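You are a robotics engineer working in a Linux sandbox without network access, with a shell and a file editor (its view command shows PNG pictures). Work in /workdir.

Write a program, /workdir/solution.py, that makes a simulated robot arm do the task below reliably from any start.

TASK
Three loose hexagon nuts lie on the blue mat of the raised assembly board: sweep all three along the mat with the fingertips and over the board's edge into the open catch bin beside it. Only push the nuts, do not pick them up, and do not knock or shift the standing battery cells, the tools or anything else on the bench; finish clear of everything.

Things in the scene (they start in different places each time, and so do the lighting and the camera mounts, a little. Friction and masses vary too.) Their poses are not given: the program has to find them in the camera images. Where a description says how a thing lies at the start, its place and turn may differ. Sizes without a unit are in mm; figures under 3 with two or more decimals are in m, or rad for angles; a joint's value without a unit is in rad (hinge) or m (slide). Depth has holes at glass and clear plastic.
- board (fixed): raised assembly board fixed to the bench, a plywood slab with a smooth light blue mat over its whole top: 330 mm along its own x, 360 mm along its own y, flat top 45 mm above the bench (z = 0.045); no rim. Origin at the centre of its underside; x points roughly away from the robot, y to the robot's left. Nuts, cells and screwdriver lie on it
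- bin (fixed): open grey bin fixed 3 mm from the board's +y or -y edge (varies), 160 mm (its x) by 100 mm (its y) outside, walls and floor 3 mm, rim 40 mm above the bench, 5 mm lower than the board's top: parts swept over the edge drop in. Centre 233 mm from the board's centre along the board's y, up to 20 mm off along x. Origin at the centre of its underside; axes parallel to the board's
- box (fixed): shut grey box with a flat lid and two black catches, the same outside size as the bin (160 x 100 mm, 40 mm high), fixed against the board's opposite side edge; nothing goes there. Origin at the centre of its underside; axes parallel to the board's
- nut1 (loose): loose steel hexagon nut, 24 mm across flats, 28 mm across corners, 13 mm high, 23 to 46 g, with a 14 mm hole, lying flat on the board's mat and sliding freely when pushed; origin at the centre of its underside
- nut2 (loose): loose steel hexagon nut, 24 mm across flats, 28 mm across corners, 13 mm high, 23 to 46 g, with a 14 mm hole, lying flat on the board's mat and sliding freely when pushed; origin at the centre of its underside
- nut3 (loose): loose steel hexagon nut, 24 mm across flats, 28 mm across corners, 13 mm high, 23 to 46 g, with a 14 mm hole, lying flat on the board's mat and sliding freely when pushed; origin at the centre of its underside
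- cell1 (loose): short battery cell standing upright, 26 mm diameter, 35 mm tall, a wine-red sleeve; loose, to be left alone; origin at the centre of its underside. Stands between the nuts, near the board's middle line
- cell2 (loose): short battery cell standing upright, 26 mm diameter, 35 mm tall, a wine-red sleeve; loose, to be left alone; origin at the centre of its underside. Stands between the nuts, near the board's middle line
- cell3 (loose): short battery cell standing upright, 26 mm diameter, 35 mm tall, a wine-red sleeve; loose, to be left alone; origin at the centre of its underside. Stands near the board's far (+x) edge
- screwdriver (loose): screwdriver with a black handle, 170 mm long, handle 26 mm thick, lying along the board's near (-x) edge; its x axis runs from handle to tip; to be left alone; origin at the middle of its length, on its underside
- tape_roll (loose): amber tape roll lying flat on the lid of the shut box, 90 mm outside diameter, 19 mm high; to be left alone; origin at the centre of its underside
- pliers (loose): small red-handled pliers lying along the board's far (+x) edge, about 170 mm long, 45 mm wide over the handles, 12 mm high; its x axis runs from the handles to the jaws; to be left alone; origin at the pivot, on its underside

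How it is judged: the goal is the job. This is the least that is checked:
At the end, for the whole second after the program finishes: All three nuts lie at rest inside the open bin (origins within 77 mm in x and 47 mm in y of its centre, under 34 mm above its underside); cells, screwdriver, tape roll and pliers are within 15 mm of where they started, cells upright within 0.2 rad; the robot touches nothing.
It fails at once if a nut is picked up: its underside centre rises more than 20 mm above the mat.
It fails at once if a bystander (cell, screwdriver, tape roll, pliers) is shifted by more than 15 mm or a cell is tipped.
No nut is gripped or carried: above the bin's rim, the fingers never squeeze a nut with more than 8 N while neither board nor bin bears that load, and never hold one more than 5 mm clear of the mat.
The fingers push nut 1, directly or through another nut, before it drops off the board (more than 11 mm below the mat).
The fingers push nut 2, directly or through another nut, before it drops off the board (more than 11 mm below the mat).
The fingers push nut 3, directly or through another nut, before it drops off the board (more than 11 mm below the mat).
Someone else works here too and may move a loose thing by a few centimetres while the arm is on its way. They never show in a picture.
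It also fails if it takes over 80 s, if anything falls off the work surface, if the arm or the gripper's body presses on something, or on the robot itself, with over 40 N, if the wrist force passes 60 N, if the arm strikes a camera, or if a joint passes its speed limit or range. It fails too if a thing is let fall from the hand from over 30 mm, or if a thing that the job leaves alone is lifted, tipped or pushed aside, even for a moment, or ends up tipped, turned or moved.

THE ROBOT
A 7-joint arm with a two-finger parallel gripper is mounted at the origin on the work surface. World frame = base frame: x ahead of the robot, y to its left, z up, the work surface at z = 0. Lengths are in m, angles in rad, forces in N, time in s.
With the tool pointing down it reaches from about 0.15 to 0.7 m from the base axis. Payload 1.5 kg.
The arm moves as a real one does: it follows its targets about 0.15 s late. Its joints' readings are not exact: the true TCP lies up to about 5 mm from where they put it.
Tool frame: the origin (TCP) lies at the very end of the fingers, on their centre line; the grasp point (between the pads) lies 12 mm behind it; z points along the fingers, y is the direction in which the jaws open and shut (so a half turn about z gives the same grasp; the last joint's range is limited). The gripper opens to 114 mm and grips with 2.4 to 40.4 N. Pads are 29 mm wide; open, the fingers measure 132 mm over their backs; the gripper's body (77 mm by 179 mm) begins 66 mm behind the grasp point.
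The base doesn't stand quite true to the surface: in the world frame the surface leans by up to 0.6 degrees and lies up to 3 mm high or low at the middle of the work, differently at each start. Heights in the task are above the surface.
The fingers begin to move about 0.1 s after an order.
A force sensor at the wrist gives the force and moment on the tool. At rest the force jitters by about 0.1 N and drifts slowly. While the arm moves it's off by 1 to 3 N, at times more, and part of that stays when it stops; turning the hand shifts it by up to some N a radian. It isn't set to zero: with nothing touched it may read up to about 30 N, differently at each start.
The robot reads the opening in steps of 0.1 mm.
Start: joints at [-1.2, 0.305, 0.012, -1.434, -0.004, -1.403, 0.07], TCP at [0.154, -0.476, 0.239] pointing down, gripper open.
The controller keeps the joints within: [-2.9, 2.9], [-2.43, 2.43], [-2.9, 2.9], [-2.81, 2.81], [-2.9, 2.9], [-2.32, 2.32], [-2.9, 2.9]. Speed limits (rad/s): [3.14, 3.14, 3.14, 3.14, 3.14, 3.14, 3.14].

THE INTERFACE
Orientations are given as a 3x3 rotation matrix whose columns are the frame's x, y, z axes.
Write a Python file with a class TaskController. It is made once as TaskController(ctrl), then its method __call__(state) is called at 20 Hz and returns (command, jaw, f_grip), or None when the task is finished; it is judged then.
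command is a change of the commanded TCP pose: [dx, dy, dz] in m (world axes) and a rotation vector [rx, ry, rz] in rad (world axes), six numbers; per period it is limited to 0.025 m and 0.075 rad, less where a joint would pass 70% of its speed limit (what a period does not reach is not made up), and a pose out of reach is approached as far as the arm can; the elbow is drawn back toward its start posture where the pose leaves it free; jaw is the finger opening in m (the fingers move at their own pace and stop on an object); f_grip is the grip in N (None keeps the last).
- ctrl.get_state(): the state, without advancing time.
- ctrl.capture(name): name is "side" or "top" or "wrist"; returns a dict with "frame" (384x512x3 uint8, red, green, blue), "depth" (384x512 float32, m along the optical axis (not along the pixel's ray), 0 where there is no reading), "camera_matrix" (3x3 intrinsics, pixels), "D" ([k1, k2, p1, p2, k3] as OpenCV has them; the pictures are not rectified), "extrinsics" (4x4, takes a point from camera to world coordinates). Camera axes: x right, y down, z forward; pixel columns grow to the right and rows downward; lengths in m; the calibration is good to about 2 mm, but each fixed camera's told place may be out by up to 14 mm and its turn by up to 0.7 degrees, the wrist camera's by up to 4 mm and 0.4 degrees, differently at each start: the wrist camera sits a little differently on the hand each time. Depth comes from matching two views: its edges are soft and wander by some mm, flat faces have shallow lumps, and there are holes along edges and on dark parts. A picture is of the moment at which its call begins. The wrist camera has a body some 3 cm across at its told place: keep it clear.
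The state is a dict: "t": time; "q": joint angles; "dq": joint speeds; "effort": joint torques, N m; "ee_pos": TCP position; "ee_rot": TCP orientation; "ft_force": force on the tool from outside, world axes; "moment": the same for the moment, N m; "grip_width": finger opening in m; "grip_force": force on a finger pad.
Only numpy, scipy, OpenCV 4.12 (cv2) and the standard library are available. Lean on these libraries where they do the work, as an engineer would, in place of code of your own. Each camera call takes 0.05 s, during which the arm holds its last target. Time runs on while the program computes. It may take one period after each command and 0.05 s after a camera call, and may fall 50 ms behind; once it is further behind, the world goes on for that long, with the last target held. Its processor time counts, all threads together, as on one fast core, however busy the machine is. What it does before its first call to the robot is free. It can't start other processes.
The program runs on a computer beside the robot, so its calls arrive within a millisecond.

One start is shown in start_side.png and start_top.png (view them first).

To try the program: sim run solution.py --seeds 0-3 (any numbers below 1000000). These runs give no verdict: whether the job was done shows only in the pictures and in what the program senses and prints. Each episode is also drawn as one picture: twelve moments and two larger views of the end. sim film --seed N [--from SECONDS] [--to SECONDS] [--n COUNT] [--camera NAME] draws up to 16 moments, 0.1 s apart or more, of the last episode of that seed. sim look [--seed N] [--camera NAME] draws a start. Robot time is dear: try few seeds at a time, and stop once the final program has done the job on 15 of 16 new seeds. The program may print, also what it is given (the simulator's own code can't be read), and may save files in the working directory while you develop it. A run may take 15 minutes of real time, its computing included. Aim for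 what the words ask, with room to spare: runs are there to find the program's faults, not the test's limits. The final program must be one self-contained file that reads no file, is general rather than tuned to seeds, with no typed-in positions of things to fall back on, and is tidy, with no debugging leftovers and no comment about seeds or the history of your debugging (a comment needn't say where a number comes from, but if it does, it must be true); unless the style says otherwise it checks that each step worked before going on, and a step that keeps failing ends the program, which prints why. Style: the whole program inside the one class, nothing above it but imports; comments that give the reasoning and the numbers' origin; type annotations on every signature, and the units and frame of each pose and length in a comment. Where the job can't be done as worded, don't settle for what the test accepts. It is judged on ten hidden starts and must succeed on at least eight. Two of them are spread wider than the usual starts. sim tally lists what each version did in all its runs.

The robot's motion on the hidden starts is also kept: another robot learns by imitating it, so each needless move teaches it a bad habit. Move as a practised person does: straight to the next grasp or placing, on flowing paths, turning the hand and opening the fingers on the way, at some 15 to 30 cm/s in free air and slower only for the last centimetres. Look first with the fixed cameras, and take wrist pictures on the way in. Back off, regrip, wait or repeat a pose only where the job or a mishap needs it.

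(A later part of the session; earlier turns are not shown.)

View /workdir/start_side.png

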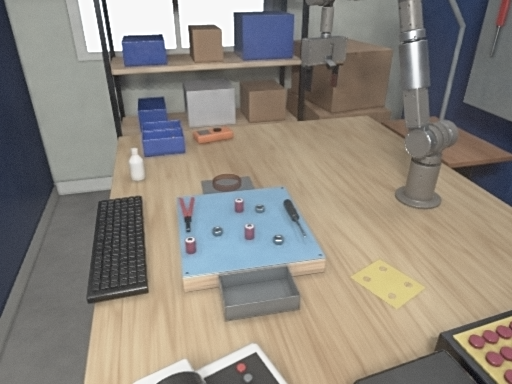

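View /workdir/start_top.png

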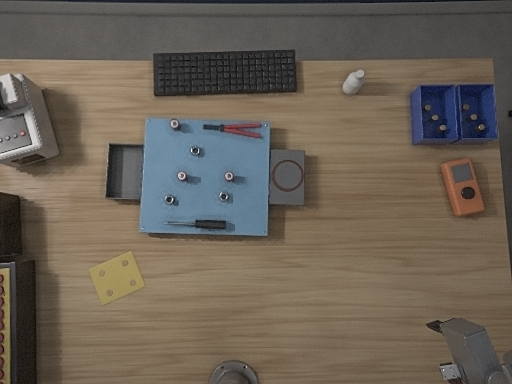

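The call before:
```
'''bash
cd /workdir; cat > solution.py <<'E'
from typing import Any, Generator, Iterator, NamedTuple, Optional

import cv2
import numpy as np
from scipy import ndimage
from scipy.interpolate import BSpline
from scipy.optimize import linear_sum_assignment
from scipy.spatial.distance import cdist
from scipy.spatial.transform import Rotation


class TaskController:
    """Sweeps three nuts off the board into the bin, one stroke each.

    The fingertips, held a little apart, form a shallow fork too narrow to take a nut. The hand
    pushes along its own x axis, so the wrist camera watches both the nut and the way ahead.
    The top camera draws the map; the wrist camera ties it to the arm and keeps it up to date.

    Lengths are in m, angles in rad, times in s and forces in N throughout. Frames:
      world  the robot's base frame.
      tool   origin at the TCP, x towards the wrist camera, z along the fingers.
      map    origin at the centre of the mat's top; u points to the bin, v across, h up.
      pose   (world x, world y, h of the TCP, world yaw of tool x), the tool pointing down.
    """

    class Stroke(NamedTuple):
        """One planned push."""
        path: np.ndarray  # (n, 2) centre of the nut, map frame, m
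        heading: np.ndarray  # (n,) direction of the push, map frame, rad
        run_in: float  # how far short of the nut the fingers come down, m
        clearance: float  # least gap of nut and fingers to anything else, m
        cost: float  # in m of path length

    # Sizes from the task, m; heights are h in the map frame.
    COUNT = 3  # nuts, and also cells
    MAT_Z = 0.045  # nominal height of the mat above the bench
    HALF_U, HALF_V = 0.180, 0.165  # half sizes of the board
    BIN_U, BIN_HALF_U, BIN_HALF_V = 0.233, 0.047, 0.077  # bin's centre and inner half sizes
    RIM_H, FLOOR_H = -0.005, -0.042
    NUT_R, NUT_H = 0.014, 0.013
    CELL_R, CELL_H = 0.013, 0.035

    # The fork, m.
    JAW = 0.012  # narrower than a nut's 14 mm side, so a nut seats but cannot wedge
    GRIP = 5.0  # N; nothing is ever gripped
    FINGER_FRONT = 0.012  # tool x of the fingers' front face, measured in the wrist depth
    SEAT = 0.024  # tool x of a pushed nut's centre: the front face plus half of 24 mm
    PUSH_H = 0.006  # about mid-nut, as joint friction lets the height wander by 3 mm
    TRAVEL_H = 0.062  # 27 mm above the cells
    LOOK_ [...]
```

View /workdir/m.png

```text
[0.0003 0.0023 0.0011] 0.05797410011291504 0.12569689750671387 [ 0.5997 -0.032   0.0396] -0.013999999999999985 {'nut': [array([ 0.0979, -0.0638]), array([0.0563, 0.0757]), array([-0.0955, -0.0593])], 'cell': [array([0.062 , 0.0068]), array([-0.0489,  0.0049])]}
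0.013038714726765951 [(0.03, 0.021000001579523087, 0.11927846752405166), (0.03, 0.02457519620656967, 0.17121584446430207), (0.03, 0.003787599503993988, 0.8234521746635437)]
0.4 0.061 0 [ 0.5997 -0.032   0.0396] set() [0, 0, 0] [ 98. -64.  56.  76. -95. -59.  62.   7. -49.   5.]
0.7 0.061 0 [ 0.5997 -0.032   0.0396] set() [0, 0, 0] [ 98. -64.  56.  76. -95. -59.  62.   7. -49.   5.]
1.0 0.061 0 [ 0.5997 -0.032   0.0396] set() [0, 0, 0] [ 98. -64.  56.  76. -95. -59.  62.   7. -49.   5.]
1.3 0.061 0 [ 0.5997 -0.032   0.0396] set() [0, 0, 0] [ 98. -64.  56.  76. -95. -59.  62.   7. -49.   5.]
1.6 0.061 0 [ 0.5997 -0.032   0.0396] set() [0, 0, 0] [ 98. -64.  56.  76. -95. -59.  62.   7. -49.   5.]
1.9 0.063 0 [ 0.5997 -0.032   0.0477] set() [1, 0, 0] [ 98. -64.  56.  76. -95. -59.  62.   7. -49.   5.]
2.2 0.063 0 [ 0.5997 -0.032   0.0471] set() [1, 0, 0] [ 98. -64.  56.  76. -95. -59.  62.   7. -49.   5.]
2.5 0.126 4 [ 0.6061 -0.046   0.0464] {np.int64(0), np.int64(2)} [1, 0, 1] [ 96. -63.  56.  76. -94. -57.  60.   6. -47.   4.]
2.8 0.066 4 [ 0.6061 -0.046   0.0461] {np.int64(2)} [0, 0, 1] [ 96. -63.  56.  76. -95. -57.  60.   6. -48.   4.]
3.1 0.065 4 [ 0.6061 -0.046   0.0459] {np.int64(2)} [0, 0, 1] [ 96. -63.  56.  76. -95. -57.  60.   6. -50.   5.]
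3.65 0.063 4 [ 0.6061 -0.046   0.0458] {np.int64(2)} [0, 0, 1] [ 96. -63.  56.  76. -96. -57.  60.   6. -50.   4.]
top 0.031180381774902344 {'nut': [array([ 0.0958, -0.0629]), array([0.0563, 0.0757]), array([-0.0963, -0.0567])], 'cell': [array([0.0605, 0.0058]), array([-0.0499,  0.0041])]}
3.85 0.063 4 [ 0.6061 -0.046   0.0457] {np.int64(2)} [0, 0, 1] [ 96. -63.  56.  76. -96. -57.  60.   6. -50.   5.]
4.05 0.061 4 [ 0.6061 -0.046   0.0458] {np.int64(2)} [0, 0, 1] [ 96. -63.  56.  76. -96. -57.  60.   6. -50.   4.]
4.25 0.063 4 [ 0.6061 -0.046   0.0458] {np.int64(2)} [0, 0, 1] [ 96. -63.  56.  76. -96. -56.  60.   6. -50.   5.]
4.45 0.064 4 [ 0.6061 -0.046   0.0458] {np.int64(2)} [0, 0, 1] [ 96. -63.  56.  76. -97. -56.  60.   6. -50.   6.]
4.65 0.071 4 [ 0.6061 -0.046   0.0458] {np.int64(2)} [0, 0, 1] [ 96. -63.  56.  76. -96. -55.  60.   6. -50.   7. -95. 133.]
4.85 0.066 4 [ 0.6061 -0.046   0.0459] {np.int64(2)} [0, 0, 1] [ 96. -63.  56.  76. -96. -56.  60.   6. -51.   8. -95. 134.]
5.1 0.069 4 [ 0.6061 -0.046   0.0459] {np.int64(2)} [0, 0, 1] [ 96. -63.  56.  76. -97. -55.  60.   6. -50.   8. -96. 135.]
5.3 0.068 4 [ 0.6061 -0.046   0.0458] {np.int64(2)} [0, 0, 1] [ 96. -63.  56.  76. -97. -55.  60.   6. -50.   8. -96. 134.]
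5.5 0.063 4 [ 0.6061 -0.046   0.0459] {np.int64(2)} [0, 0, 1] [ 96. -63.  56.  76. -97. -54.  60.   6. -50.   8. -95. 135.]
5.7 0.064 4 [ 0.6061 -0.046   0.0461] {np.int64(2)} [0, 0, 1] [ 96. -63.  56.  76. -96. -54.  60.   6. -49.   8. -94. 135.]
5.9 0.063 4 [ 0.6061 -0.046   0.0462] {np.int64(1), np.int64(2)} [0, 0, 1] [ 96. -63.  52.  78. -96. -55.  56.  11. -49.   9. -93. 135.]
6.1 0.063 4 [ 0.6061 -0.046   0.0465] {np.int64(0), np.int64(1)} [1, 1, 0] [ 95. -59.  55.  79. -96. -55.  60.  11. -49.   9. -93. 135.]
6.3 0.062 4 [ 0.6061 -0.046   0.0468] {np.int64(0), np.int64(1)} [1, 1, 0] [ 95. -60.  56.  78. -96. -55.  61.  12. -49.   9. -93. 135.]
6.5 0.066 4 [ 0.6061 -0.046   0.047 ] {np.int64(0), np.int64(1)} [1, 0, 0] [ 96. -59.  60.  82. -96. -55.  62.  12. -49.   9. -93. 135.]
6.7 0.066 4 [ 0.6061 -0.046   0.0473] {np.int64(0)} [1, 0, 0] [ 97. -59.  60.  82. -96. -55.  62.  12. -49.   9. -93. 135.]
6.9 0.065 4 [ 0.6061 -0.046   0.0475] {np.int64(0)} [1, 0, 0] [ 98. -58.  60.  82. -96. -55.  62.  12. -49.   9. -93. 135.]
7.1 0.065 4 [ 0.6061 -0.046   0.0474] {np.int64(0)} [0, 0, 0] [ 98. -59.  60.  82. -96. -55.  62.  12. -49.   9. -93. 135.]
7.65 0.065 4 [ 0.6061 -0.046   0.0476] set() [0, 0, 0] [ 98. -59.  60.  82. -96. -55.  62.  12. -49.   9. -93. 135.]
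top 0.03233981132507324 {'nut': [array([ 0.0985, -0.0588]), array([0.0596, 0.0818]), array([-0.0955, -0.0546])], 'cell': [array([0.0618, 0.0116]), array([-0.0485,  0.0088]), array([-0.0933,  0.1351])]}
9.95 0.066 4 [ 0.6061 -0.046   0.0455] {np.int64(2)} [0, 0, 1] [ 98. -59.  60.  82. -97. -57.  62.  12. -53.   5. -93. 135.]
10.2 0.065 4 [ 0.6061 -0.046   0.0454] {np.int64(2)} [0, 0, 1] [ 98. -59.  60.  82. -97. -57.  62.  12. -54.   5. -93. 135.]
10.45 0.065 4 [ 0.6061 -0.046   0.0453] {np.int64(2)} [0, 0, 1] [ 98. -59.  60.  82. -97. -57.  62.  12. -54.   5. -93. 135.]
11.05 0.066 4 [ 0.6061 -0.046   0.0451] {np.int64(2)} [0, 0, 1] [ 98. -59.  60.  82. -97. -57.  62.  12. -54.   5. -93. 135.]
14.35 0.065 4 [ 0.6061 -0.046   0.045 ] {np.int64(2)} [0, 0, 1] [ 98. -59.  60.  82. -97. -56.  62.  12. -54.   5. -93. 135.]
[ 0.0015 -0.0009  0.    ] 0.02062225341796875 0.06984210014343262 [0.5768 0.0293 0.0549] -0.00899999999999998 {'nut': [array([ 0.0778, -0.0638]), array([-0.0787,  0.0685]), array([-0.0701, -0.0631])], 'cell': [array([0.0557, 0.0072]), array([-0.0489, -0.0053])]}
0.012334346771240234 [(0.03, 0.023000001907348633, 0.13826145164966583), (0.03, 0.021393802016973495, 0.3054284128665924), (0.03, 0.0021813996136188507, 0.8891699287414551)]
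0.4 0.057 0 [0.5768 0.0293 0.0549] set() [0, 0, 0] [ 78. -64. -79.  69. -70. -63.  56.   7. -49.  -5.]
0.7 0.057 0 [0.5768 0.0293 0.0549] set() [0, 0, 0] [ 78. -64. -79.  69. -70. -63.  56.   7. -49.  -5.]
1.0 0.057 0 [0.5768 0.0293 0.0549] set() [0, 0, 0] [ 78. -64. -79.  69. -70. -63.  56.   7. -49.  -5.]
1.3 0.057 0 [0.5768 0.0293 0.0549] set() [0, 0, 0] [ 78. -64. -79.  69. -70. -63.  56.   7. -49.  -5.]
1.6 0.057 0 [0.5768 0.0293 0.0549] set() [0, 0, 0] [ 78. -64. -79.  69. -70. -63.  56.   7. -49.  -5.]
1.9 0.059 0 [0.5768 0.0293 0.0464] set() [1, 0, 0] [ 78. -64. -79.  69. -70. -63.  56.   7. -49.  -5.]
2.2 0.117 2 [0.5623 0.0289 0.0462] {np.int64(0)} [1, 0, 0] [ 77. -62. -79.  69. -70. -63.  56.   6. -49.  -5.]
2.5 0.122 5 [0.5614 0.0283 0.0462] {np.int64(0), np.int64(1), np.int64(2)} [1, 0, 0] [ 75. -62. -77.  65. -67. -60.  53.   6. -48.  -5.]
2.8 0.064 5 [0.5614 0.0283 0.0463] {np.int64(0), np.int64(1), np.int64(2)} [0, 1, 1] [ 69. -64. -80.  68. -73. -62.  50.   6. -50.  -6.]
3.1 0.064 5 [0.5614 0.0283 0.0462] {np.int64(1), np.int64(2)} [0, 1, 1] [ 69. -64. -81.  68. -73. -61.  50.   6. -51.  -6.]
3.65 0.064 5 [0.5614 0.0283 0.0462] {np.int64(1), np.int64(2)} [0, 1, 1] [ 69. -64. -81.  68. -73. -63.  50.   6. -51.  -6.]
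top 0.03165912628173828 {'nut': [array([ 0.0687, -0.0635]), array([-0.081 ,  0.0675]), array([-0.0732, -0.0626])], 'cell': [array([0.0496, 0.0059]), array([-0.0513, -0.0061])]}
3.85 0.064 5 [0.5614 0.0283 0.0462] {np.int64(1), np.int64(2)} [0, 1, 1] [ 69. -64. -81.  68. -74. -63.  50.   6. -51.  -6.]
4.05 0.064 5 [0.5614 0.0283 0.0462] {np.int64(1), np.int64(2)} [0, 1, 1] [ 69. -64. -81.  68. -74. -62.  50.   6. -51.  -6.]
4.25 0.064 5 [0.5614 0.0283 0.0463] {np.int64(1), np.int64(2)} [0, 1, 1] [ 69. -64. -82.  68. -74. -63.  50.   6. -52.  -6.]
4.45 0.066 5 [0.5614 0.0283 0.0465] {np.int64(1), np.int64(2)} [0, 1, 1] [  69.  -64.  -82.   69.  -74.  -61.   50.    6.  -53.   -5. -114.  137.]
4.65 0.065 5 [0.5614 0.0283 0.0467] {np.int64(1), np.int64(2)} [0, 1, 1] [  69.  -64.  -83.   69.  -75.  -60.   50.    6.  -52.   -4. -114.  139.]
4.85 0.065 5 [0.5614 0.0283 0.0468] {np.int64(1), np.int64(2)} [0, 1, 1] [  69.  -64.  -83.   68.  -75.  -61.   50.    6.  -53.   -3. -114.  139.]
5.1 0.063 5 [0.5614 0.0283 0.0468] {np.int64(1), np.int64(2)} [0, 1, 1] [  69.  -64.  -83.   69.  -75.  -61.   50.    6.  -53.   -3. -114.  139.]
5.3 0.065 5 [0.5614 0.0283 0.0469] {np.int64(1), np.int64(2)} [0, 1, 1] [  69.  -64.  -83.   69.  -75.  -61.   50.    6.  -53.   -3. -114.  140.]
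5.5 0.065 5 [0.5614 0.0283 0.0469] {np.int64(1), np.int64(2)} [0, 1, 1] [  69.  -64.  -83.   70.  -75.  -60.   50.    6.  -52.   -3. -113.  141.]
5.7 0.063 5 [0.5614 0.0283 0.047 ] {np.int64(1), np.int64(2)} [0, 1, 1] [  69.  -64.  -81.   70.  -75.  -60.   50.    6.  -52.   -2. -113.  140.]
5.9 0.063 5 [0.5614 0.0283 0.0471] {np.int64(2)} [0, 0, 1] [  69.  -64.  -81.   70.  -73.  -59.   49.   11.  -51.   -2. -112.  141.]
6.1 0.062 5 [0.5614 0.0283 0.0472] {np.int64(0)} [0, 0, 0] [  71.  -56.  -81.   70.  -73.  -59.   51.   11.  -51.   -2. -112.  141.]
6.3 0.062 5 [0.5614 0.0283 0.0474] {np.int64(0)} [1, 0, 0] [  73.  -59.  -81.   70.  -73.  -59.   52.   12.  -51.   -2. -112.  141.]
6.5 0.061 5 [0.5614 0.0283 0.0475] {np.int64(0)} [1, 0, 0] [  74.  -59.  -81.   70.  -73.  -59.   52.   12.  -51.   -2. -112.  141.]
6.7 0.061 5 [0.5614 0.0283 0.0478] {np.int64(0)} [1, 0, 0] [  74.  -57.  -81.   70.  -73.  -59.   52.   12.  -51.   -2. -112.  141.]
6.9 0.062 5 [0.5614 0.0283 0.0479] set() [0, 0, 0] [  74.  -57.  -81.   70.  -73.  -59.   52.   12.  -51.   -2. -112.  141.]
7.1 0.062 5 [0.5614 0.0283 0.0479] set() [0, 0, 0] [  74.  -57.  -81.   70.  -73.  -59.   52.   12.  -51.   -2. -112.  141.]
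7.65 0.063 5 [0.5614 0.0283 0.0479] set() [0, 0, 0] [  74.  -57.  -81.   70.  -73.  -59.   52.   12.  -51.   -2. -112.  141.]
top 0.032073020935058594 {'nut': [array([ 0.0739, -0.0573]), array([-0.0808,  0.0703]), array([-0.0733, -0.0585])], 'cell': [array([0.0524, 0.0124]), array([-0.0514, -0.0015]), array([-0.1124,  0.1414])]}
9.95 0.065 5 [0.5614 0.0283 0.0462] {np.int64(1), np.int64(2)} [0, 1, 1] [  74.  -57.  -82.   68.  -74.  -63.   52.   12.  -53.   -6. -112.  141.]
10.2 0.062 5 [0.5614 0.0283 0.0461] {np.int64(1), np.int64(2)} [0, 1, 1] [  74.  -57.  -82.   68.  -74.  -62.   52.   12.  -53.   -5. -112.  141.]
10.45 0.06 5 [0.5614 0.0283 0.046 ] {np.int64(1), np.int64(2)} [0, 1, 1] [  74.  -57.  -82.   68.  -74.  -61.   52.   12.  -53.   -5. -112.  141.]
11.05 0.061 5 [0.5614 0.0283 0.0458] {np.int64(1), np.int64(2)} [0, 1, 1] [  74.  -57.  -82.   68.  -75.  -62.   52.   12.  -53.   -5. -112.  141.]
14.4 0.061 5 [0.5614 0.0283 0.0457] {np.int64(1), np.int64(2)} [0, 1, 1] [  74.  -57.  -82.   68.  -75.  -62.   52.   12.  -55.   -5. -112.  141.]
```

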